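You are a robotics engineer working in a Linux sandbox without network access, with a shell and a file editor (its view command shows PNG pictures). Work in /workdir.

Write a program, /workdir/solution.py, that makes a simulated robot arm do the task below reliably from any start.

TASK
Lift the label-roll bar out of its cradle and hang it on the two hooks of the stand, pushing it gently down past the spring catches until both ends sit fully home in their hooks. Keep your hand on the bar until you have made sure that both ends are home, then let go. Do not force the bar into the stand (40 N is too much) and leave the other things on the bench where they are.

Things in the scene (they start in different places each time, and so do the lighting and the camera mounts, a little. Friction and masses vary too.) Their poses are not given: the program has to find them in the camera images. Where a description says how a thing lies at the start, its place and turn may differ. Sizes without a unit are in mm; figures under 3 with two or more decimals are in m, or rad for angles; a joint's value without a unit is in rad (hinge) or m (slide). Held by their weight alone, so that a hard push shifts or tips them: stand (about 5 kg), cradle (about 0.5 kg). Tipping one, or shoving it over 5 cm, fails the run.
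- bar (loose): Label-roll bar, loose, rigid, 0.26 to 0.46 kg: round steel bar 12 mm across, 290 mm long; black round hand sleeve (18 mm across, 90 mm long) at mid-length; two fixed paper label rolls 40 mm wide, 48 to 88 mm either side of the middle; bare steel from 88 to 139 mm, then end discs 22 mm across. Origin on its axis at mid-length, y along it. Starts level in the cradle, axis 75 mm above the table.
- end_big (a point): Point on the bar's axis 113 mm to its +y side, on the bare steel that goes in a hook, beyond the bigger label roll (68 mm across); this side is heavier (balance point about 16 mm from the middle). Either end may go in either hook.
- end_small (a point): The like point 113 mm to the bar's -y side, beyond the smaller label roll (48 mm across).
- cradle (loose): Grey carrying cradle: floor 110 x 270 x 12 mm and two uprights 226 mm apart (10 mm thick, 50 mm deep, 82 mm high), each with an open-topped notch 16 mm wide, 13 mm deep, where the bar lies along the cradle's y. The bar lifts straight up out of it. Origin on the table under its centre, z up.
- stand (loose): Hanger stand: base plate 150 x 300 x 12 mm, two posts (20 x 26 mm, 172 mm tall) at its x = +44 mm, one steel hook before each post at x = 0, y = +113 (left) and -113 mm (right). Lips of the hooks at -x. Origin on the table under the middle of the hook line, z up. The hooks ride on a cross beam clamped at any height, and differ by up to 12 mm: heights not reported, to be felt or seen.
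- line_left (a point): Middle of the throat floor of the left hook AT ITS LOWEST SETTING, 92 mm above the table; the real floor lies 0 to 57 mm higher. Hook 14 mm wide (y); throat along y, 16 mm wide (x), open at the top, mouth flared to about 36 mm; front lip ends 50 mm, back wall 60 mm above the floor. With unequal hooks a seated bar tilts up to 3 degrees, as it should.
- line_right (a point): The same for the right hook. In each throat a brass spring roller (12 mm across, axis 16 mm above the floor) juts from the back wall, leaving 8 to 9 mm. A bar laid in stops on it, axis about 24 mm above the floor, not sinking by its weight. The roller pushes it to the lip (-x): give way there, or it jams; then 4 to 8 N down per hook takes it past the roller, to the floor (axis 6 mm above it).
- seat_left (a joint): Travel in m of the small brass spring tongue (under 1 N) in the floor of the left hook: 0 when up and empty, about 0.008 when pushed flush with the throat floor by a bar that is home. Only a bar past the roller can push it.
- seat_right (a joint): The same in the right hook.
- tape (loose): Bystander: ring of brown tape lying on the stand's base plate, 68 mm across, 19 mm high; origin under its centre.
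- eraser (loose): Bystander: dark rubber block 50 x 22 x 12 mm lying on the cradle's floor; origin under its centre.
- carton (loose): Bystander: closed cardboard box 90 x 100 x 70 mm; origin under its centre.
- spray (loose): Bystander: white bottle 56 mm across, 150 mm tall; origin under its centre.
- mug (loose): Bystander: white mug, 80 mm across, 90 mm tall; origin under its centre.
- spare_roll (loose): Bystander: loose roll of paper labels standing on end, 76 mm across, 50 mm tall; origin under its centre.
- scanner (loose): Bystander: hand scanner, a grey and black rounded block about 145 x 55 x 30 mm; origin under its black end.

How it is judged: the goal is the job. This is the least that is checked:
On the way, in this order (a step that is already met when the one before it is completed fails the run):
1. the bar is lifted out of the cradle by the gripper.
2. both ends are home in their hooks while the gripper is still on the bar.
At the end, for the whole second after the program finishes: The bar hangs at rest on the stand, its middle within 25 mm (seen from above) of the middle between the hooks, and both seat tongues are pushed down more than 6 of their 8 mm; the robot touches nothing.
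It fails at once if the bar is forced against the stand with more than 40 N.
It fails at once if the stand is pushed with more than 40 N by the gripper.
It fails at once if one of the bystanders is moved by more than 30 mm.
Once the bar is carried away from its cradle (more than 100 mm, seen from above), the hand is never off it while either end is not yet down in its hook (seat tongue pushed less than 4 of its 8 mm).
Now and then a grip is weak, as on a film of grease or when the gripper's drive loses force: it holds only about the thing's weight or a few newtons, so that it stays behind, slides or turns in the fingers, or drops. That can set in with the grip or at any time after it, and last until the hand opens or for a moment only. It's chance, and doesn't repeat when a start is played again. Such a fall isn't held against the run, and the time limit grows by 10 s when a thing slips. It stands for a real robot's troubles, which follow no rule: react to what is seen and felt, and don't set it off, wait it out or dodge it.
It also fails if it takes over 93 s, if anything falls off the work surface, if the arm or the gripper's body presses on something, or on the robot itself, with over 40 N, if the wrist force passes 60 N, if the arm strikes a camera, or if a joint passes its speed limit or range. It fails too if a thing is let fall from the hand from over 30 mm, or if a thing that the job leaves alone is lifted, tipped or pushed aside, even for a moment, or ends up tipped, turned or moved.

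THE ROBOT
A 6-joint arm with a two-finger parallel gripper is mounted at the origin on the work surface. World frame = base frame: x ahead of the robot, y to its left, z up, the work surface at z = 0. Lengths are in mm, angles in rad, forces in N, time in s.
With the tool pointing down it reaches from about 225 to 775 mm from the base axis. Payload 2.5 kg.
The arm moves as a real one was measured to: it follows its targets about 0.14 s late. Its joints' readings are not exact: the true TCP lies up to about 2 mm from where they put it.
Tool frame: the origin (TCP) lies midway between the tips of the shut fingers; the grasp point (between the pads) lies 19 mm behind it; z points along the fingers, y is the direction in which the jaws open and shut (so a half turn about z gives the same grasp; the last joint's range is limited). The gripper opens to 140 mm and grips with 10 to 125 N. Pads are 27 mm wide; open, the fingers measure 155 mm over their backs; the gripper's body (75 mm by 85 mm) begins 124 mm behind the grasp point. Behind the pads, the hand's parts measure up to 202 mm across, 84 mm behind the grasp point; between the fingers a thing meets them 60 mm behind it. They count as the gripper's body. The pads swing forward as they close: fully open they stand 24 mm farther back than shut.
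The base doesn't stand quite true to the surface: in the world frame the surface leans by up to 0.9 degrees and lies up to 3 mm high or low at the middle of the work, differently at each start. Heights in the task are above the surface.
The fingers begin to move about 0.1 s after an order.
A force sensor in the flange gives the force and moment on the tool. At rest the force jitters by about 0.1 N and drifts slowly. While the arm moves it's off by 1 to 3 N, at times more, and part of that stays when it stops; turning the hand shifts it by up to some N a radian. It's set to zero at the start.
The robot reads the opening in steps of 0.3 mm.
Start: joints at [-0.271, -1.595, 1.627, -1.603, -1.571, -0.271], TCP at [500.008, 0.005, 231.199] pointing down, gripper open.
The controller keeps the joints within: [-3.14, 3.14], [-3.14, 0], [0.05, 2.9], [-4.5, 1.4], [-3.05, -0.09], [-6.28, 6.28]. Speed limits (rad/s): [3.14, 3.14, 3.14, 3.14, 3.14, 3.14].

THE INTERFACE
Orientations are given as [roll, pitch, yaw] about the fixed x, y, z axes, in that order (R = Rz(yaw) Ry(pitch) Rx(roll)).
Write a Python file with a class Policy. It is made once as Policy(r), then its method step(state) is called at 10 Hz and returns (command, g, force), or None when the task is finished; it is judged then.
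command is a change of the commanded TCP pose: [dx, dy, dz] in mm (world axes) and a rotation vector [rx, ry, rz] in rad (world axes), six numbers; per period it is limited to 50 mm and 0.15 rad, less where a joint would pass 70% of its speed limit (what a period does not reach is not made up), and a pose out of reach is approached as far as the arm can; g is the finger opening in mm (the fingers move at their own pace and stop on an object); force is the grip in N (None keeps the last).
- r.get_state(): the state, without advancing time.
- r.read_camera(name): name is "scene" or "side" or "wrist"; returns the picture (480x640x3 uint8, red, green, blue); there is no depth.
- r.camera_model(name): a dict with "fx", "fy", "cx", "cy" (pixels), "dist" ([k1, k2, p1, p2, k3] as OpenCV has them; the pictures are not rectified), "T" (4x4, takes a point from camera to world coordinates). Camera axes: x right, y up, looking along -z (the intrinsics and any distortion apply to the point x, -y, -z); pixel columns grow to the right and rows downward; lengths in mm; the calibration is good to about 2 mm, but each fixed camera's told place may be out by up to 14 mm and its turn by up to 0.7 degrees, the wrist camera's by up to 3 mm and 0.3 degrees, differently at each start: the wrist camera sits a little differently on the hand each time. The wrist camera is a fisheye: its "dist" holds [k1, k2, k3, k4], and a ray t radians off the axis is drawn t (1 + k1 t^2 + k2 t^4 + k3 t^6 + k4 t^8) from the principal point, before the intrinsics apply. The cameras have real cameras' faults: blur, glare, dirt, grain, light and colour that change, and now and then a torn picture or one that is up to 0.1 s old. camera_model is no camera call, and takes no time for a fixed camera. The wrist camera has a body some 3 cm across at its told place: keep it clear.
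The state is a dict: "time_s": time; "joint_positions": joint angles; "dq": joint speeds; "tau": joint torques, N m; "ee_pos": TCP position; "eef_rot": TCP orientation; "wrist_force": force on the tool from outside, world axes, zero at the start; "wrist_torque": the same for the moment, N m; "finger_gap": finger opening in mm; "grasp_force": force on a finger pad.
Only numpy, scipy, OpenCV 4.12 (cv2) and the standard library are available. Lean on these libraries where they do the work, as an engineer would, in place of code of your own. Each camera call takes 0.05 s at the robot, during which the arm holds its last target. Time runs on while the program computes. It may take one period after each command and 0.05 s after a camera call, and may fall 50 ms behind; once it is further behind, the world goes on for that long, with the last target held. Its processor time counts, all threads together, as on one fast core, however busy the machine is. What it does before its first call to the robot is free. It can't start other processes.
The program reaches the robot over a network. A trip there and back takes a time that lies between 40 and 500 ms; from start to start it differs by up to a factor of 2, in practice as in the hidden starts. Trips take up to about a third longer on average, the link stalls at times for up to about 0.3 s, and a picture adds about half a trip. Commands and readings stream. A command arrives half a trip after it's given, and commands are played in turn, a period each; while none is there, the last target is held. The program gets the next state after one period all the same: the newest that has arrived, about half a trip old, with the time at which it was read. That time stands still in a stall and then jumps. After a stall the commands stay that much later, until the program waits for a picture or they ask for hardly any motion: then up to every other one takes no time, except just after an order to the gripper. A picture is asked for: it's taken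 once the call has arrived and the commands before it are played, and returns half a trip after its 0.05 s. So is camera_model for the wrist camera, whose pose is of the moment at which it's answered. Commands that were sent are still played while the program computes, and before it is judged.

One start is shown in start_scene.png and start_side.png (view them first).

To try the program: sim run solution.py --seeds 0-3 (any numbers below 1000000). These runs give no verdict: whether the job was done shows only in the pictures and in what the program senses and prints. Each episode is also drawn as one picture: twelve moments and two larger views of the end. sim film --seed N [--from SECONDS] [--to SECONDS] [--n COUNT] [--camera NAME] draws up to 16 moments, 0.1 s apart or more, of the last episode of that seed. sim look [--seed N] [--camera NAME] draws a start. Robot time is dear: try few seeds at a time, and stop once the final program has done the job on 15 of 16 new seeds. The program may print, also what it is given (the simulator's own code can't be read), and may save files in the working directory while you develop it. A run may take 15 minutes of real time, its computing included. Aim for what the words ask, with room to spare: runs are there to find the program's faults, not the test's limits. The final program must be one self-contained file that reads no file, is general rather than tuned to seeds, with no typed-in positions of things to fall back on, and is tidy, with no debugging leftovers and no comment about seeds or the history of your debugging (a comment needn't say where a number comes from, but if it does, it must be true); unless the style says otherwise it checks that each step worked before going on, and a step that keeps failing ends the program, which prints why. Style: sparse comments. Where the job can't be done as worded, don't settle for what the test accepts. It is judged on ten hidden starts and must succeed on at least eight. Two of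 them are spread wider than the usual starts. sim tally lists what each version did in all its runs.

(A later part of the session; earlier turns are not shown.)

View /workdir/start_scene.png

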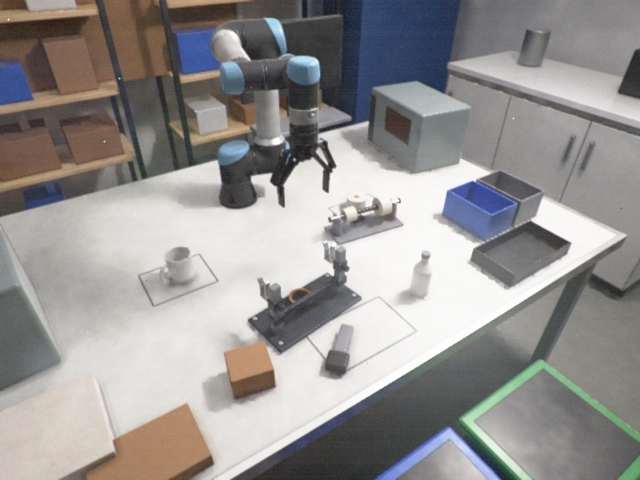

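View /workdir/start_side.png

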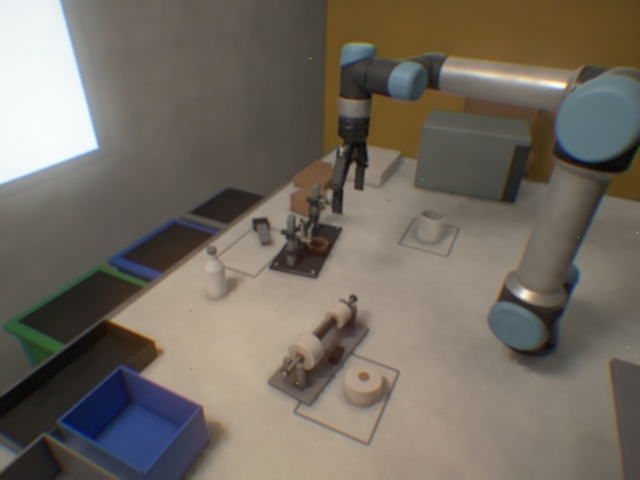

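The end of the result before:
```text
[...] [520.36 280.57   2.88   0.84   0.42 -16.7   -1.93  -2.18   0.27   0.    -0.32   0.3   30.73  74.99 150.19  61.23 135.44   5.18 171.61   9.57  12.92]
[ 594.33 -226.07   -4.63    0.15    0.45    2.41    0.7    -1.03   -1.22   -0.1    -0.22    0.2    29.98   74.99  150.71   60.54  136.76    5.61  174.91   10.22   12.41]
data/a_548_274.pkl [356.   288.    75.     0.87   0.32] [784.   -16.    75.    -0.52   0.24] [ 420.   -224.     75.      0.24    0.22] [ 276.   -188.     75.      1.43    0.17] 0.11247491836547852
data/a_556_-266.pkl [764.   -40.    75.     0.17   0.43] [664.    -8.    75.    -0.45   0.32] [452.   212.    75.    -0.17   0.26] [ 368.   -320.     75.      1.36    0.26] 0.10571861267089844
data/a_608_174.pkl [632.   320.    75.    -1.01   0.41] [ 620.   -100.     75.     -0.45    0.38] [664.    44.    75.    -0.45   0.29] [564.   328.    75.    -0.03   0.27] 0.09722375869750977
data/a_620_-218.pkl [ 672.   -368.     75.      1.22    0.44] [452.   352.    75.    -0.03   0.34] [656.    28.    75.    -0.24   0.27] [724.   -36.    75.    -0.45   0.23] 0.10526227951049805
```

```bash
cd /workdir; cat > v.py <<'E'
"""Take the label-roll bar from its cradle and seat it in both hooks of the stand."""
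import cv2
import numpy as np
from scipy.ndimage import map_coordinates
from scipy.optimize import least_squares
from scipy.spatial.transform import Rotation as Rot

cv2.setNumThreads(1)

EX, EY, EZ = np.eye(3)
SIDES = np.array([1.0, -1.0])
HOOK_Y = 113.0
HOOK_FLOOR = 92.0
HOOK_TRAVEL = 57.0
PLATE_X = 29.0
CRADLE_Z = 75.0
OPEN_HAND_PIXELS = np.array([
    (70, 479), (70, 400), (125, 283), (160, 268), (185, 268), (228, 240), (228, 290),
    (208, 315), (262, 360), (378, 360), (430, 315), (410, 290), (410, 240), (465, 280),
    (520, 285), (565, 400), (565, 479)])


class Failure(Exception):
    """A step failed for good."""


def unit(v):
    return v / (np.linalg.norm(v, axis=-1, keepdims=True) + 1e-9)


def dot(a, b):
    return np.einsum("...i,...i", a, b)[..., None]


def turn(pose):
    """Rotation matrix of a pose [x, y, z, roll, pitch, yaw, ...]."""
    return Rot.from_euler("xyz", pose[..., 3:6]).as_matrix()


def wrap(angle, period=2 * np.pi):
    return (angle + period / 2) % period - period / 2


# ---------------------------------------------------------------- vision

class View:
    """A wrist picture and the pose it was taken from."""

    def __init__(self, rgb, model, mount):
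        self.focal = np.array([model["fx"], model["fy"]])
        self.centre = np.array([model["cx"], model["cy"]])
        self.lens = np.r_[np.asarray(model["dist"])[::-1], 1]
        self.told = np.asarray(model["T"])
        self.remount(mount)
        grey = rgb.astype(np.float32).mean(2)
        bench = cv2.morphologyEx(cv2.blur(grey, (5, 5)), cv2.MORPH_CLOSE, np.ones((121, 121)))
        self.grey = cv2.GaussianBlur(grey, (0, 0), 0.8) / (cv2.blur(bench, (81, 81)) + 3)
        self.slope = np.dstack(np.gradient(cv2.GaussianBlur(self.grey, (0, 0), 0.7))[::-1])
        self.slope /= np.linalg.norm(self.slope, axis=2, keepdims=True) + 0.008
        cv2.fillPoly(self.slope, [OPEN_HAND_PIXELS], (0, 0))
        self.slope[[0, -1]] = self.slope[:, [0, -1]] = 0

    def remount(self, mount):
        """Correct the told pose by a shift and a rotation vector in camera axes."""
        axes = self.told[:3, :3] * [1, -1, -1]
        self.eye = self.told[:3, 3] + axes @ mount[:3]
        self.axes = axes @ cv2.Rodrigues(mount[3:])[0]

    def project(self, points):
        c = (points - self.eye) @ self.axes
        r = np.hypot(c[..., 0], c[..., 1]) + 1e-9
        t = np.minimum(np.arctan2(r, c[..., 2]), 1.5)
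        scale = t * np.polyval(self.lens, t * t) / r
        return c[..., :2] * scale[..., None] * self.focal + self.centre

    def plan(self, z, step):
        """Grid points of the level plane at height z, and the picture resampled on them."""
        x, y = np.mgrid[0:960:step, -720:720:step]
        grid = np.dstack([x, y, np.full(x.shape, z)])
        uv = self.project(grid).astype(np.float32)
        grey = cv2.fillPoly(self.grey.copy(), [OPEN_HAND_PIXELS], 0.8)
        return grid, cv2.remap(grey, uv, None, cv2.INTER_LINEAR, borderMode=cv2.BORDER_REPLICATE)

    def outline(self, shape, poses):
        """Pixels, outward normals and polarity (+1: darker inside) of a shape's edges."""
        rot, origin = turn(poses), poses[:, None, :3]
        eye = (self.eye - origin) @ rot
        points, along, outward, polarity = shape(poses, eye)
        normal = unit(np.cross(along, points - eye))
        normal *= np.sign(dot(normal, outward))
        uv, tip = self.project(np.array([points, points + normal]) @ rot.swapaxes(1, 2) + origin)
        return uv, unit(tip - uv), polarity

    def match(self, shape, poses):
        """How well each pose's edges agree with the picture, at most 1."""
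        uv, normal, polarity = self.outline(shape, poses)
        px = np.clip(np.rint(uv).astype(int), 0, np.array(self.grey.shape[::-1]) - 1)
        agree = dot(self.slope[px[..., 1], px[..., 0]], normal)[..., 0]
        agree = np.where(polarity == 0, np.abs(agree), agree * polarity)
        return (agree * agree * agree).mean(-1)

    def nearest_edges(self, shape, pose, reach):
        """The picture's edge for each model edge, and its normal scaled by a confidence."""
        (uv,), (normal,), polarity = self.outline(shape, pose[None])
        s = np.arange(-reach - 0.5, reach + 0.51, 0.125)
        px = uv[:, None] + s[:, None] * normal[:, None]
        profile = map_coordinates(self.grey, [px[..., 1], px[..., 0]], order=1, mode="nearest")
        rise = cv2.blur(profile[:, 8:] - profile[:, :-8], (5, 1))
        rise = np.where(polarity[:, None] == 0, np.abs(rise), rise * polarity[:, None])
        s = s[4:-4]
        peak = np.zeros(rise.shape, bool)
        peak[:, 1:-1] = (rise[:, 1:-1] >= rise[:, :-2]) & (rise[:, 1:-1] > rise[:, 2:])
        merit = np.tanh(rise.clip(0) / 0.1) * peak * np.exp(-0.5 * (s / reach) ** 2)
        return uv + s[merit.argmax(1), None] * normal, normal * np.sqrt(merit.max(1))[:, None]


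def wall(a, b, depth, polarity, count):
    """Edge samples of a face swept by +-depth from a-b; (b - a) x depth points outward."""
    along = unit(np.subtract(b, a))
    points = np.linspace(a, b, 2 * count + 1)[1::2]
    rest = np.r_[along, unit(np.cross(along, depth)), depth, polarity]
    return np.c_[points, np.tile(rest, (count, 1))]


def drum(centre, radius, depth, polarity, count):
    angle = (np.arange(count)[:, None] + 0.5) * 2 * np.pi / count
    outward = np.cos(angle) * EX + np.sin(angle) * np.cross(unit(depth), EX)
    return np.c_[centre + radius * outward, np.cross(unit(depth), outward), outward,
                 np.tile(np.r_[depth, polarity], (count, 1))]


def silhouette(edges, eye, shift=0.0):
    """A face turned to the eye is outlined by its far rim, any other by its near rim."""
    points, along, outward, depth = np.split(edges[:, :12], 4, axis=1)
    points = points + shift
    rim = -np.sign(dot(eye - points, depth) * dot(eye - points, outward))
    return points + rim * depth, along, outward, edges[:, 12]


def frame_edges():
    rows = []
    for s in SIDES:
        x, y = PLATE_X + 75 * s, 150 * s
        rows.append(wall([x, -y, 6], [x, y, 6], 6 * EZ, 1, 14))
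        rows.append(wall([x, y, 6], [x - 150 * s, y, 6], 6 * EZ, 1, 10))
        rows.append(wall([52, 125.5 * s, 172], [36, 125.5 * s, 172], 0.1 * EZ, 0, 6))
        rows += [drum([PLATE_X + 58 * t, 136 * s, 13.5], 5.5, 0.5 * EZ, -1, 10) for t in SIDES]
    return np.vstack(rows)


def hook_edges():
    lip = [(-13.3, 14), (-13.3, 30), (-23.3, 47.5), (-19, 50), (-8, 31), (-8, 18)]
    back = [(8, 32), (8, 45), (14.5, 60), (18.8, 57.5), (13.3, 44)]
    rows = [wall([a[0], 0, a[1]], [b[0], 0, b[1]], 7 * EY, 0, 2 + int(abs(a[0] - b[0]) / 3))
            for side in (lip, back) for a, b in zip(side, side[1:])]
    rows.append(wall([-23.3, 7, 47.5], [-23.3, -7, 47.5], 0.1 * EZ, 0, 4))
    rows.append(wall([18.8, -7, 57.5], [18.8, 7, 57.5], 0.1 * EZ, 0, 4))
    return np.vstack(rows)


FRAME_EDGES = frame_edges()
HOOK_EDGES = hook_edges()
BAR_RIMS = np.vstack([drum(68 * EY, 34, 20 * EY, -1, 16), drum(-68 * EY, 24, 20 * EY, -1, 14),
                      drum(142 * EY, 11, 3 * EY, 1, 8), drum(-142 * EY, 11, 3 * EY, 1, 8)])
# Columns: place along the bar, radius, polarity, side.
BAR_FLANKS = np.array([(y, radius, polarity, side) for side in SIDES for ys, radius, polarity in (
    (np.linspace(-30, 30, 10), 9, 1), (np.linspace(54, 82, 5), 34, -1),
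    (np.linspace(-82, -54, 5), 24, -1), ((-142, 142), 11, 1), ((-132, -124, 124, 132), 6, 0),
) for y in ys])


def joined(parts):
    points, along, outward, polarity = zip(*parts)
    along, outward = ([np.broadcast_to(v, p.shape) for v, p in zip(vs, points)]
                      for vs in (along, outward))
    return (*(np.concatenate(v, 1) for v in (points, along, outward)), np.concatenate(polarity))


def frame_shape(poses, eye):
    return silhouette(FRAME_EDGES, eye)


def hooks_shape(poses, eye):
    """A stand's pose ends with the floor heights of its left and right hook."""
    return joined([silhouette(HOOK_EDGES, eye, s * HOOK_Y * EY + poses[:, None, 6 + i, None] * EZ)
                   for i, s in enumerate(SIDES)])


def stand_shape(poses, eye):
    return joined([frame_shape(poses, eye), hooks_shape(poses, eye)])


def bar_shape(poses, eye):
    y, radius, polarity, side = BAR_FLANKS.T[..., None]
    radial = eye * [1, 0, 1]
    cos = radius / np.linalg.norm(radial, axis=-1, keepdims=True)
    outward = cos * unit(radial) + side * np.sqrt(1 - cos ** 2) * np.cross(EY, unit(radial))
    flanks = (y * EY + radius * outward, EY, outward, polarity[:, 0])
    return joined([silhouette(BAR_RIMS, eye), flanks])


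def refine(views, shape, pose, spread, reaches, prior=None, mount=None):
    """Fit a pose to the views' edges; a camera mount correction, if given, is fitted in place."""
    n = len(pose)
    x, prior = pose, pose if prior is None else prior
    if mount is not None:
        x, prior = np.r_[x, mount], np.r_[prior, np.zeros(6)]
        spread = np.r_[spread, [2.0] * 3, [0.004] * 3]

    def residuals(x, targets, noise):
        misses = []
        for view, (found, normal) in zip(views, targets):
            if mount is not None:
                view.remount(x[n:])
            misses.append(dot(view.outline(shape, x[None, :n])[0][0] - found, normal)[:, 0])
        miss = np.concatenate(misses) / noise
        # Cauchy loss on the edges alone, so that the prior keeps its pull.
        return np.r_[np.sign(miss) * np.sqrt(np.log1p(miss ** 2)), (x - prior) / spread]

    for reach in reaches:
        targets = [view.nearest_edges(shape, x[:n], reach) for view in views]
        x = least_squares(residuals, x, x_scale=spread, max_nfev=5, args=(targets, reach / 3)).x
        if mount is not None:
            mount[:] = x[n:]
            for view in views:
                view.remount(mount)
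    return x[:n]


def match(views, shape, poses):
    return np.mean([view.match(shape, np.atleast_2d(poses)) for view in views], 0)


def best_cells(scores, grid, yaws, count):
    """Poses of the highest scores over (yaw, grid cell) that lie within the arm's reach."""
    scores = np.where(np.abs(np.hypot(grid[..., 0], grid[..., 1]) - 520) < 300, scores, -9)
    top = np.argpartition(-scores.ravel(), count)[:count]
    k, i, j = np.unravel_index(top, scores.shape)
    return np.c_[grid[i, j], np.zeros((count, 2)), yaws[k]], scores.ravel()[top]


def distinct(poses, scores, count):
    """The best few poses that differ clearly from each other."""
    scores = scores.copy()
    for _ in range(count):
        pose = poses[scores.argmax()]
        near = np.linalg.norm(poses[:, :3] - pose[:3], axis=1) < 30
        scores[near & (np.abs(wrap(poses[:, 5] - pose[5])) < 0.5)] = -9
        yield pose.copy()


def shifted(image, yaw, x, y, step):
    """The image as found at the offset (x, y), turned by yaw, from each cell."""
    c, s = np.cos(yaw) / step, np.sin(yaw) / step
    return np.roll(image, (round(s * y - c * x), round(-s * x - c * y)), (0, 1))


STAND_SPREAD = np.array([50, 50, 4, 0.008, 0.008, 0.3, 10, 10])
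BAR_SPREAD = np.array([50, 50, 30, 0.1, 1e-4, 0.3])


def spot_stand(view, step=4.0):
    """Rough pose of the stand's plate, up to a half turn, and its score."""
    grid, grey = view.plan(12, step)
    gx, gy = np.gradient(cv2.GaussianBlur(grey, (0, 0), 1.2))
    size = np.hypot(gx, gy) + 0.02
    yaws = np.radians(np.arange(-90, 90, 3))
    scores = []
    for yaw in yaws:
        sides = []
        for angle, half, length in ((yaw, 75, 140), (yaw + np.pi / 2, 150, 65)):
            rise = (gx * float(np.cos(angle)) + gy * float(np.sin(angle))) / size
            rise = rise * rise * rise
            line = sum(shifted(rise, angle, 0, y, step) for y in np.linspace(-length, length, 9))
            sides += [s * shifted(line, angle, s * half, 0, step) for s in (1, -1)]
        scores.append(sum(sides) + np.min(sides, 0))
    fits = []
    for pose in distinct(*best_cells(scores, grid, yaws, 3000), 4):
        pose[:3] -= turn(pose) @ [PLATE_X, 0, 12]
        fits.append(refine([view], frame_shape, pose, STAND_SPREAD[:6], (5, 3, 2)))
    scores = match([view], frame_shape, np.array(fits))
    return fits[scores.argmax()], scores.max()


def measure_stand(views, rough, mount):
    """Pose and hook heights of the stand, and the scores of its frame and hooks."""
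    reverse = rough + np.r_[turn(rough) @ EX * 2 * PLATE_X, -2 * rough[3:5], np.pi]
    levels = HOOK_FLOOR + np.arange(-4, HOOK_TRAVEL + 5, 1.5)
    floors = np.array([(a, b) for a in levels for b in levels if abs(a - b) < 15])
    level = np.array([1, 1, 0, 0, 0, 1, 1, 1])
    options = []
    for pose in (rough, reverse):
        pose = refine(views, frame_shape, pose, STAND_SPREAD[:6], (8, 4, 2),
                      pose * level[:6], mount)
        poses = np.c_[np.tile(pose, (len(floors), 1)), floors]
        scores = match(views, hooks_shape, poses)
        options.append((scores.max(), poses[scores.argmax()]))
    pose = max(options, key=lambda option: option[0])[1]
    pose = refine(views, stand_shape, pose, STAND_SPREAD, (2.5, 1.5, 1.5), pose * level, mount)
    return pose, match(views, frame_shape, pose)[0], match(views, hooks_shape, pose)[0]


def spot_bar(view, heights, step=4.0):
    """Rough pose of the bar, sought with its axis at the given heights, and its score."""
    yaws = np.radians(np.arange(-90, 90, 3))
    fits = []
    for z in heights:
        grid, grey = view.plan(z, step)
        grey = cv2.GaussianBlur(np.minimum(grey, 0.85), (0, 0), 0.7)
        scores = []
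        for yaw in yaws:
            sleeve = np.mean([shifted(grey, yaw, 0, y, step) for y in (-16, 0, 16)], 0)
            rolls = np.min([shifted(grey, yaw, x, y, step)
                            for x in (-11, 11) for y in (-68, 68)], 0)
            beside = np.mean([shifted(grey, yaw, x, y, step)
                              for x in (-19, 19) for y in (-20, 20)], 0)
            scores.append(np.minimum(rolls - sleeve, 3 * (beside - sleeve)))
        poses = best_cells(scores, grid, yaws, 4000)[0]
        poses = np.vstack([poses, poses + [0, 0, 0, 0, 0, np.pi]])
        scores = np.concatenate([view.match(bar_shape, part) for part in np.split(poses, 40)])
        fits += [refine([view], bar_shape, pose, BAR_SPREAD, (6, 3, 2))
                 for pose in distinct(poses, scores, 4)]
    scores = match([view], bar_shape, np.array(fits))
    return fits[scores.argmax()], scores.max()
E
cat > dr.py <<'E'
from v import *
import pickle,glob,time
np.set_printoptions(precision=3,suppress=True,linewidth=200)
def draw(im,v,shape,pose,half=130,k=2,c=None):
    uv,n,_=v.outline(shape,pose[None]);uv=uv[0]
    c0=np.clip((uv.mean(0) if c is None else c).astype(int)-half,0,[640-2*half,480-2*half])
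    o=cv2.resize(((im[c0[1]:c0[1]+2*half,c0[0]:c0[0]+2*half]/255)**.6*255).astype(np.uint8),None,fx=k,fy=k,interpolation=2)[...,::-1].copy()
    for p in uv: cv2.circle(o,tuple(np.rint((p-c0+.5)*k-.5).astype(int).tolist()),1,(0,0,255),-1)
    return o
E
cat > t.py <<'E'
from dr import *
rows=[]
for f in sorted(glob.glob('data/a_*')):
    d=pickle.load(open(f,'rb'));mount=np.zeros(6);V=[View(*e[:2],mount) for e in d];print(f)
    for v in V[:2]:
        t=time.time();print(' bar',*spot_bar(v,[75]),time.time()-t)
        t=time.time();s=spot_stand(v);print(' st',*s,time.time()-t)
    t=time.time();s=measure_stand(V[1:5],s[0],mount);print(' ',*s,mount,time.time()-t)
    s=s[0]
    rows.append(np.hstack([draw(d[i][0],V[i],stand_shape,s,32,5,V[i].project(s[:3]+turn(s)@[10,y,170])) for i in (2,3,4) for y in (113,-113)]))
cv2.imwrite('m.png',np.vstack(rows))
E
OPENBLAS_NUM_THREADS=1 python3 t.py
```

View /workdir/m.png

```text
data/a_548_274.pkl
 bar [ 438.538 -225.778   70.387    0.007    0.       0.092] 0.5071244887924177 0.4447453022003174
 st [521.082 282.326   5.019   0.015  -0.006  -0.306] 0.5522776393223298 0.16346955299377441
 bar [ 420.66  -223.923   87.173    0.039    0.       3.082] 0.3130696994925526 0.36858248710632324
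 st [521.193 282.98    4.514   0.014  -0.002  -0.301] 0.7006095335244616 0.15941500663757324
  [521.362 279.595   3.136   0.009   0.004  -0.29  117.524 113.098] 0.5355730879888267 0.6396283738295996 [-3.374 -2.583  0.205 -0.001  0.01  -0.004] 0.5754427909851074
data/a_556_-266.pkl
 bar [454.072 200.515  89.172   0.099   0.      2.993] 0.2770994865197212 0.4014108180999756
 st [ 530.685 -274.571   -3.762   -0.012   -0.006    0.276] 0.549103927662455 0.19577360153198242
 bar [440.312 202.791  76.888   0.037   0.      2.87 ] 0.2523459308803996 0.3768923282623291
 st [ 531.313 -279.815   -7.72     0.006   -0.005    0.28 ] 0.7708719359999846 0.16633272171020508
  [ 534.489 -280.476   -4.366    0.003   -0.021    0.286  132.434  135.154] 0.6277093686969386 0.6697728353543462 [-1.526  1.037 -0.882  0.004  0.005 -0.003] 0.5871889591217041
data/a_608_174.pkl
 bar [ 549.567 -349.501   65.152   -0.022    0.       2.967] 0.219826258667003 0.3852534294128418
 st [578.912 170.952  -0.828   0.013  -0.005   0.12 ] 0.6758682624761567 0.16561460494995117
 bar [591.564 338.46   70.497   0.077   0.     -0.393] 0.2031916310973633 0.37375307083129883
 st [579.39  167.374   3.052   0.01    0.003   0.12 ] 0.5361262757161418 0.21125316619873047
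  [579.719 172.445  -0.902   0.019  -0.004   0.129 133.13  128.639] 0.5916870208722301 0.6785421137441046 [-1.968 -2.551 -0.822 -0.     0.003 -0.008] 0.5809454917907715
data/a_620_-218.pkl
 bar [ 726.24  -156.023   87.238   -0.067   -0.       3.167] 0.21416033272577514 0.36772823333740234
 st [ 591.477 -225.714   -7.299   -0.013   -0.002    0.036] 0.7026288189118809 0.15742874145507812
 bar [449.098 359.489  67.576  -0.005  -0.     -0.039] 0.25848636853007984 0.35288548469543457
 st [ 591.689 -224.342   -6.523   -0.008   -0.003    0.034] 0.7454984652685519 0.1597750186920166
  [ 594.781 -226.005   -1.929    0.004    0.005    0.034  140.3    138.768] 0.6395056878994498 0.6309390039597521 [ 0.599  0.504 -0.378  0.006  0.003  0.001] 0.5703978538513184
```

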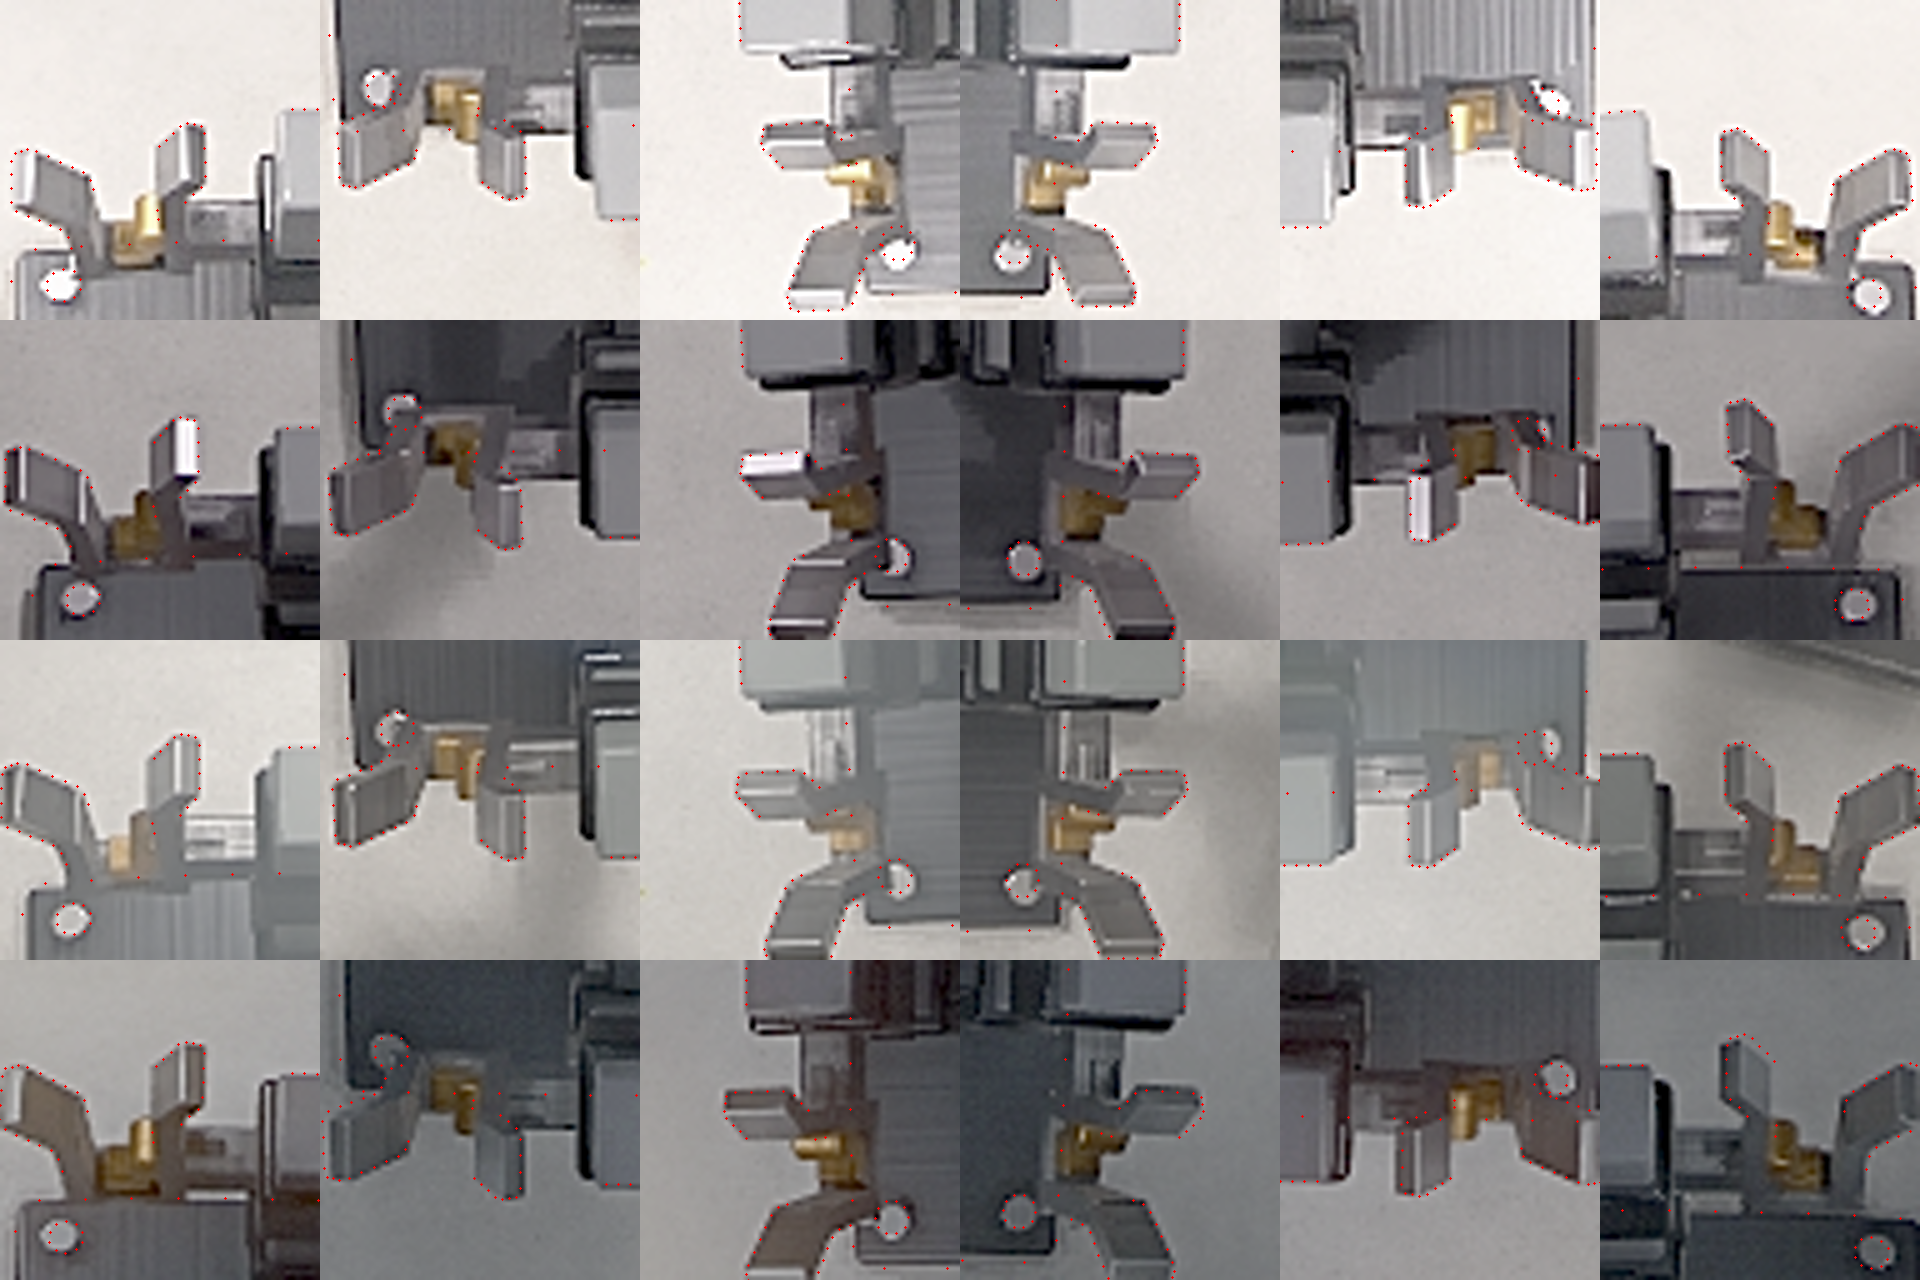

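```bash
cd /workdir; sed -i 's/PLATE_X = 29.0/PLATE_X = 30.0/' v.py; cat > t.py <<'E'
from dr import *
rows=[]
for f,g in zip(sorted(glob.glob('data/a_*')),[(438,-224,.09),(452,208,-.12),(592,-170,-.3),(450,355,-.04)]):
    d=pickle.load(open(f,'rb'));mount=np.zeros(6);V=[View(*e[:2],mount) for e in d];print(f);r=[]
    for i in (0,1,6 if g[1]==355 else 3):
        p=refine([V[i]],bar_shape,np.array([g[0],g[1],75,0,0,g[2]]),BAR_SPREAD,(8,5,3,2));print(p,match([V[i]],bar_shape,p))
        r.append(draw(d[i][0],V[i],bar_shape,p,*((75,4) if i!=6 else (150,2))))
    rows.append(np.hstack(r))
cv2.imwrite('m.png',np.vstack(rows[1:]))
E
OPENBLAS_NUM_THREADS=1 python3 t.py
```

View /workdir/m.png

```text
data/a_548_274.pkl
[ 438.526 -225.851   70.274    0.007    0.       0.092] [0.508]
[ 439.02  -224.73    68.781    0.005    0.       0.091] [0.631]
[ 436.824 -224.493   69.716    0.015   -0.       0.087] [0.504]
data/a_556_-266.pkl
[452.751 198.777  76.571  -0.025   0.     -0.174] [0.174]
[457.25  200.083  69.057   0.023  -0.     -0.143] [0.512]
[455.51  208.379  66.782   0.019  -0.     -0.185] [0.218]
data/a_608_174.pkl
[ 587.576 -169.984   81.895    0.029    0.      -0.328] [0.044]
[ 583.294 -168.785   87.552    0.03    -0.      -0.342] [0.064]
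[ 591.842 -182.908   66.364   -0.027   -0.      -0.384] [0.022]
data/a_620_-218.pkl
[445.196 359.531  64.232  -0.053   0.     -0.018] [0.294]
[446.708 362.572  48.319  -0.025   0.     -0.037] [0.379]
[447.544 353.855  71.72    0.     -0.     -0.038] [0.238]
```

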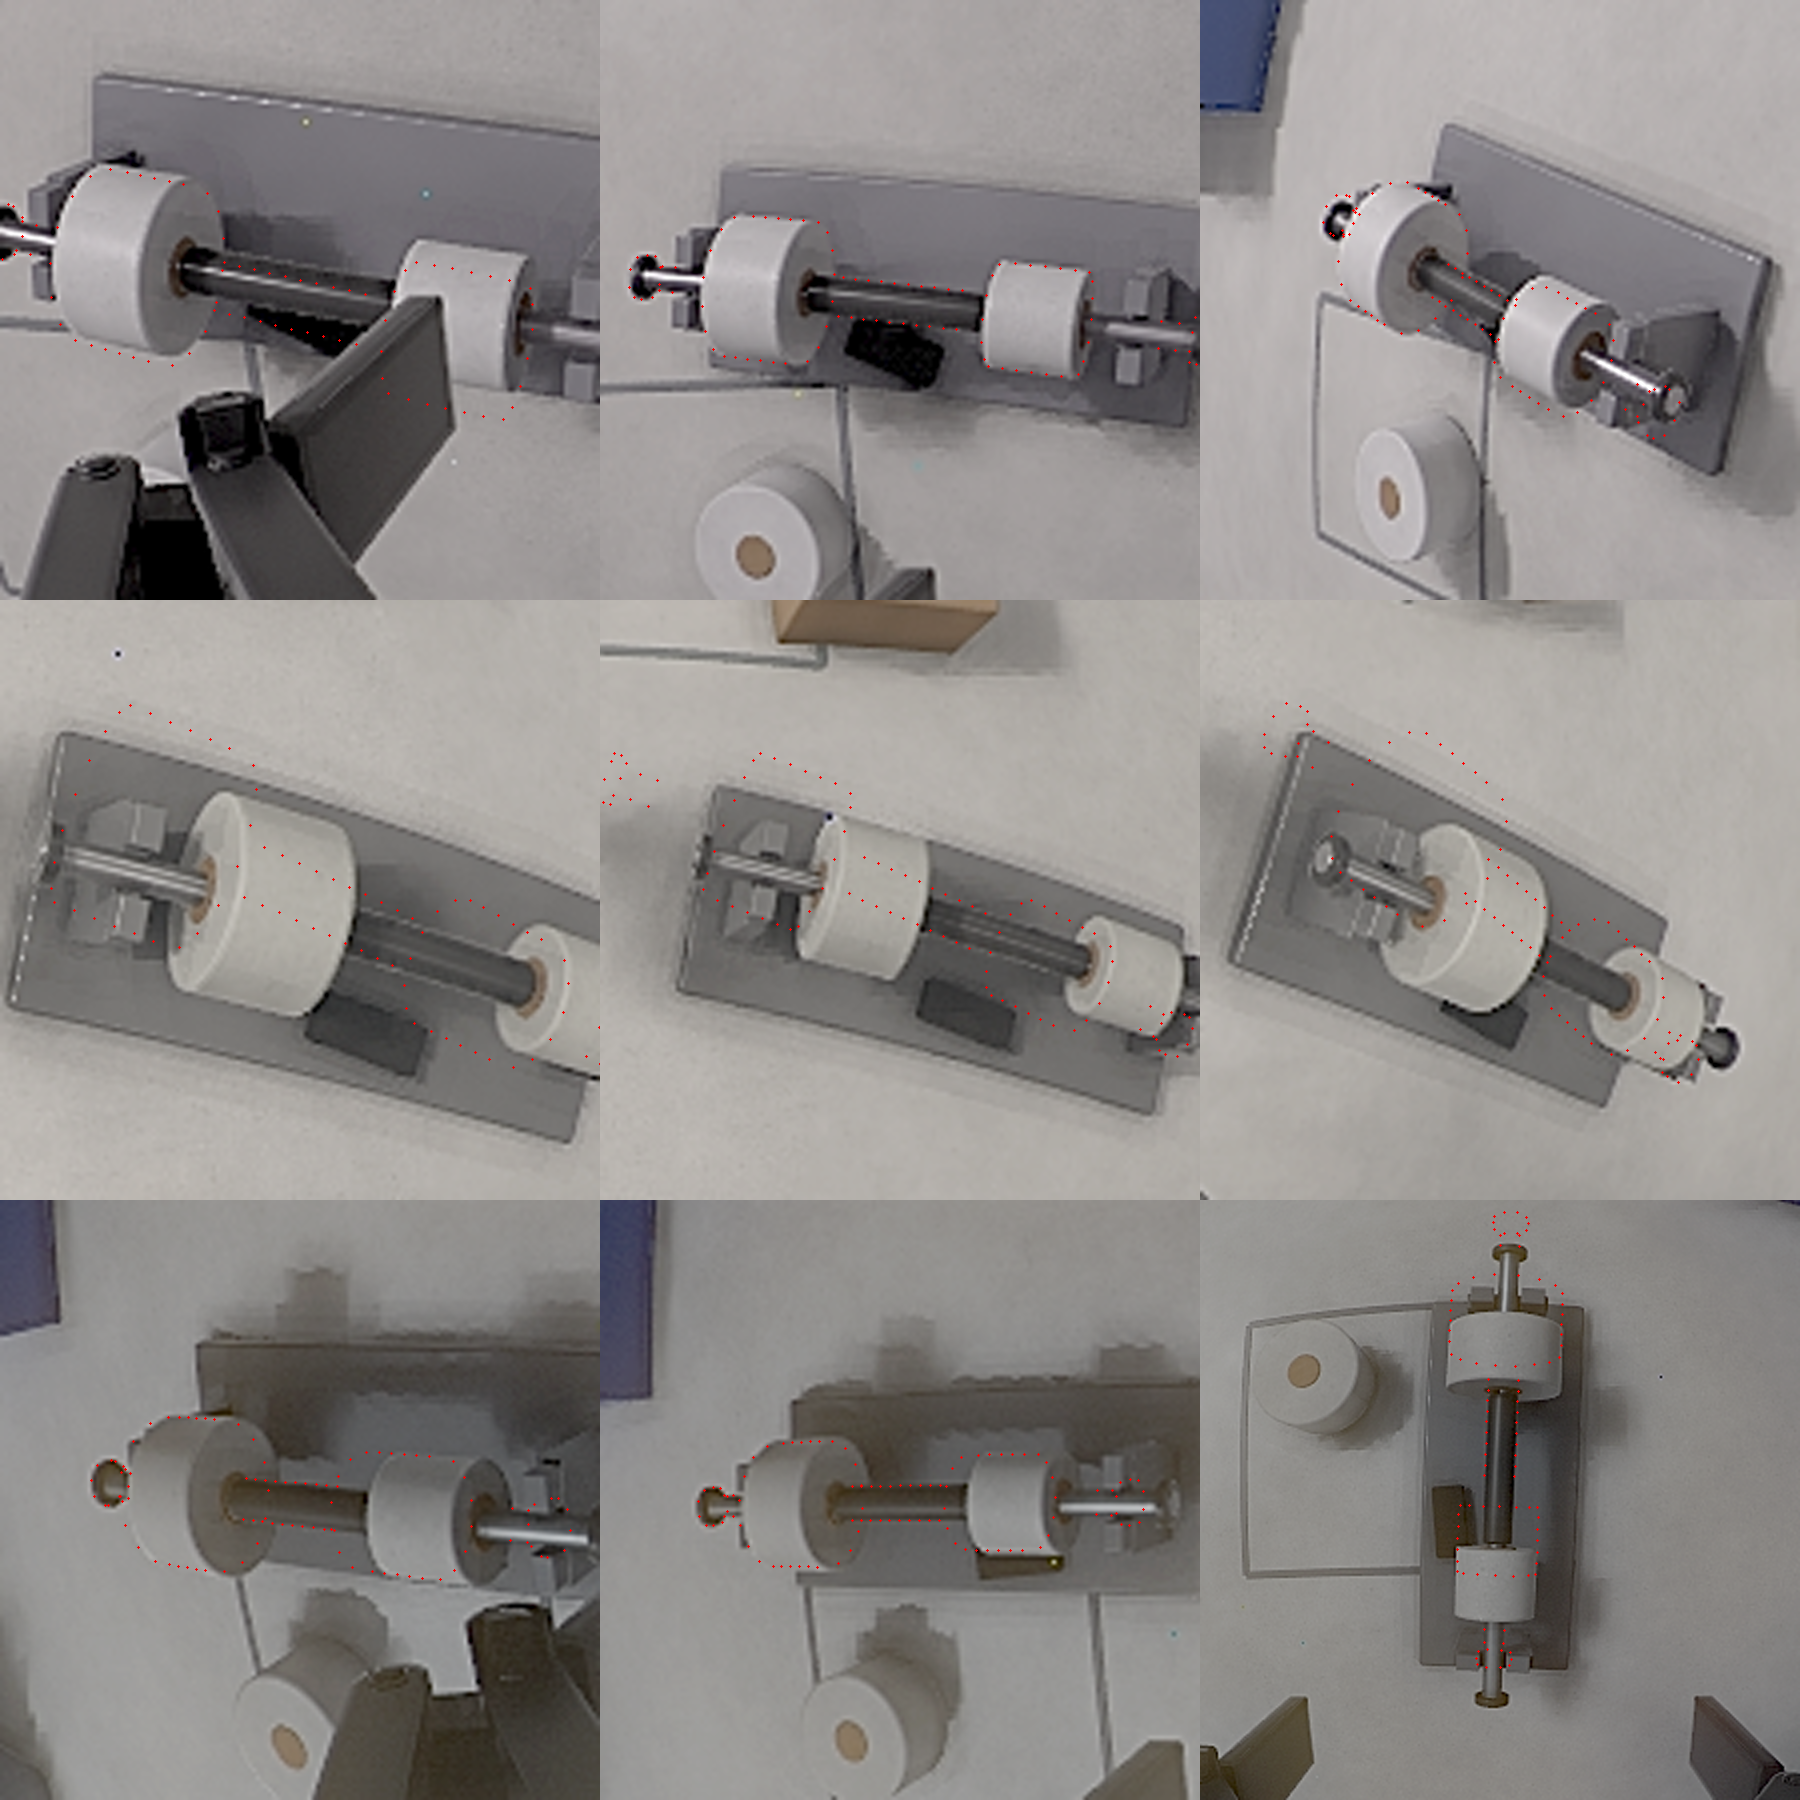

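```bash
cd /workdir; python3 - <<'E'
s=open('v.py').read()
s=s[:s.index('def spot_bar')]+'''def snap_bar(views, pose, spread):
    """Fit the bar from a rough pose, trying places along its axis and both directions."""
    along, across, yaw, flip = np.mgrid[-24:25:3, -3:4:3, -1:2, 0:2].reshape(4, -1)
    poses = np.tile(pose, (len(along), 1))
    poses[:, :3] += np.c_[across, along] @ turn(pose)[:, :2].T
    poses[:, 3] *= 1 - 2 * flip
    poses[:, 5] += 0.025 * yaw + np.pi * flip
    pose = poses[match(views, bar_shape, poses).argmax()]
    pose = refine(views, bar_shape, pose, spread, (5, 3, 1.5))
    return pose, match(views, bar_shape, pose)[0]


def spot_bar(view, rests, spread, step=4.0):
    """Rough pose and score of the bar, sought at each (height, tilt) in rests."""
    yaws = np.radians(np.arange(-180, 180, 3))
    fits = []
    for z, tilt in rests:
        grid, grey = view.plan(z, step)
        grey = cv2.GaussianBlur(grey, (0, 0), 0.8)
        gx, gy = np.gradient(grey)
        size = np.hypot(gx, gy) + 0.01
        scores = []
        for yaw in yaws:
            rise = (gx * float(np.cos(yaw)) + gy * float(np.sin(yaw))) / size
            rise = rise * rise * rise
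            line = sum(shifted(rise, yaw, 0, y, step) for y in (-12, 0, 12)) / 3
            flanks = sum(shifted(line, yaw, x, y, step) - shifted(line, yaw, -x, y, step)
                         for x, y in ((9, -14), (9, 14), (-35, 68), (-25, -68))) / 8
            rolls = np.minimum(shifted(grey, yaw, 0, 68, step), shifted(grey, yaw, 0, -68, step))
            scores.append(flanks + np.minimum(rolls - grey, 0.25))
        poses = best_cells(scores, grid, yaws, 1200)[0]
        poses[:, 3] = tilt
        fits += [snap_bar([view], pose, spread)
                 for pose in distinct(poses, view.match(bar_shape, poses), 3)]
    return max(fits, key=lambda fit: fit[1])
'''
s=s.replace("BAR_SPREAD = np.array([50, 50, 30, 0.1, 1e-4, 0.3])","CRADLED_SPREAD = np.array([50, 50, 5, 0.01, 1e-4, 0.3])\nLOOSE_SPREAD = np.array([50, 50, 30, 0.2, 1e-4, 0.3])")
open('v.py','w').write(s)
E
cat > t.py <<'E'
from dr import *
for f in sorted(glob.glob('data/a_*')):
    d=pickle.load(open(f,'rb'));mount=np.zeros(6);V=[View(*e[:2],mount) for e in d];print(f)
    for i in (0,1,3,5,6):
        t=time.time();print(' bar',i,*spot_bar(V[i],[(75,0)],CRADLED_SPREAD),time.time()-t)
    s=spot_stand(V[1]);s=measure_stand(V[1:5],s[0],mount);print(' ',*s,mount)
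E
OPENBLAS_NUM_THREADS=1 python3 t.py
```

```text
data/a_548_274.pkl
 bar 0 [ 438.684 -225.489   70.871    0.007    0.       0.091] 0.5046467265791625 0.46283388137817383
 bar 1 [ 439.152 -224.359   69.742    0.005    0.       0.091] 0.6307676058666394 0.3099372386932373
 bar 3 [ 436.829 -224.281   70.028    0.012    0.       0.089] 0.507986654587607 0.3102076053619385
 bar 5 [396.567 351.34   79.547   0.002  -0.     -3.099] 0.16914097641852513 0.3077278137207031
 bar 6 [787.042  -6.861  75.881   0.     -0.     -1.996] 0.16509838905662377 0.3152613639831543
  [520.642 279.754   3.29    0.007   0.007  -0.289 117.138 113.318] 0.5258055351016844 0.6350333480538372 [-3.915 -1.968  0.387  0.001  0.011 -0.005]
data/a_556_-266.pkl
 bar 0 [447.787 200.952  73.592   0.003  -0.      2.942] 0.2690963847290928 0.4063732624053955
 bar 1 [457.385 199.355  71.3     0.009  -0.     -0.142] 0.5156696534798171 0.3116443157196045
 bar 3 [444.404 215.205  72.671  -0.002   0.      0.088] 0.21428494822547958 0.29503679275512695
 bar 5 [ 431.789 -292.046   76.266    0.001   -0.      -0.021] 0.1687941637678691 0.2817506790161133
 bar 6 [ 184.127 -696.161   76.679    0.001    0.       2.231] 0.13668409735409762 0.29114723205566406
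  [ 533.635 -280.734   -4.302    0.003   -0.016    0.286  132.295  135.107] 0.6305295753347225 0.6685730226117939 [-1.512  1.059 -0.86   0.004  0.005 -0.003]
data/a_608_174.pkl
 bar 0 [ 574.284 -214.276   69.169    0.009   -0.      -0.186] 0.5436820506238808 0.3925814628601074
 bar 1 [ 574.841 -214.864   67.692    0.003    0.      -0.188] 0.5307222876862121 0.284130334854126
 bar 3 [ 572.173 -216.224   66.507    0.006   -0.       6.097] 0.476221976860661 0.28445959091186523
 bar 5 [670.894 115.284  75.311   0.002  -0.      0.08 ] 0.17714714844025872 0.2951233386993408
 bar 6 [ 578.608 -215.859   68.643    0.006   -0.      -0.185] 0.48190558205999107 0.30243539810180664
  [578.772 172.398  -0.763   0.02   -0.      0.128 133.098 128.94 ] 0.5902875999028759 0.6697153472947452 [-2.073 -2.666 -0.814 -0.001  0.003 -0.008]
data/a_620_-218.pkl
 bar 0 [449.047 332.93   77.517   0.004   0.      6.245] 0.277691602791428 0.3990461826324463
 bar 1 [448.897 333.274  77.431  -0.001   0.     -0.038] 0.41199539496212806 0.2868497371673584
 bar 3 [ 740.726 -190.647   72.027    0.003   -0.      -3.147] 0.2117161968935155 0.28232336044311523
 bar 5 [449.782 331.843  74.017   0.001   0.     -0.041] 0.7232868934839193 0.2897782325744629
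 bar 6 [446.637 328.406  75.267   0.004   0.     -0.041] 0.7143485593122685 0.2972872257232666
  [ 593.72  -225.992   -2.016    0.006    0.001    0.036  138.42   142.119] 0.639034106168421 0.3938243625993806 [ 0.007 -0.685 -0.676  0.004  0.004  0.   ]
```

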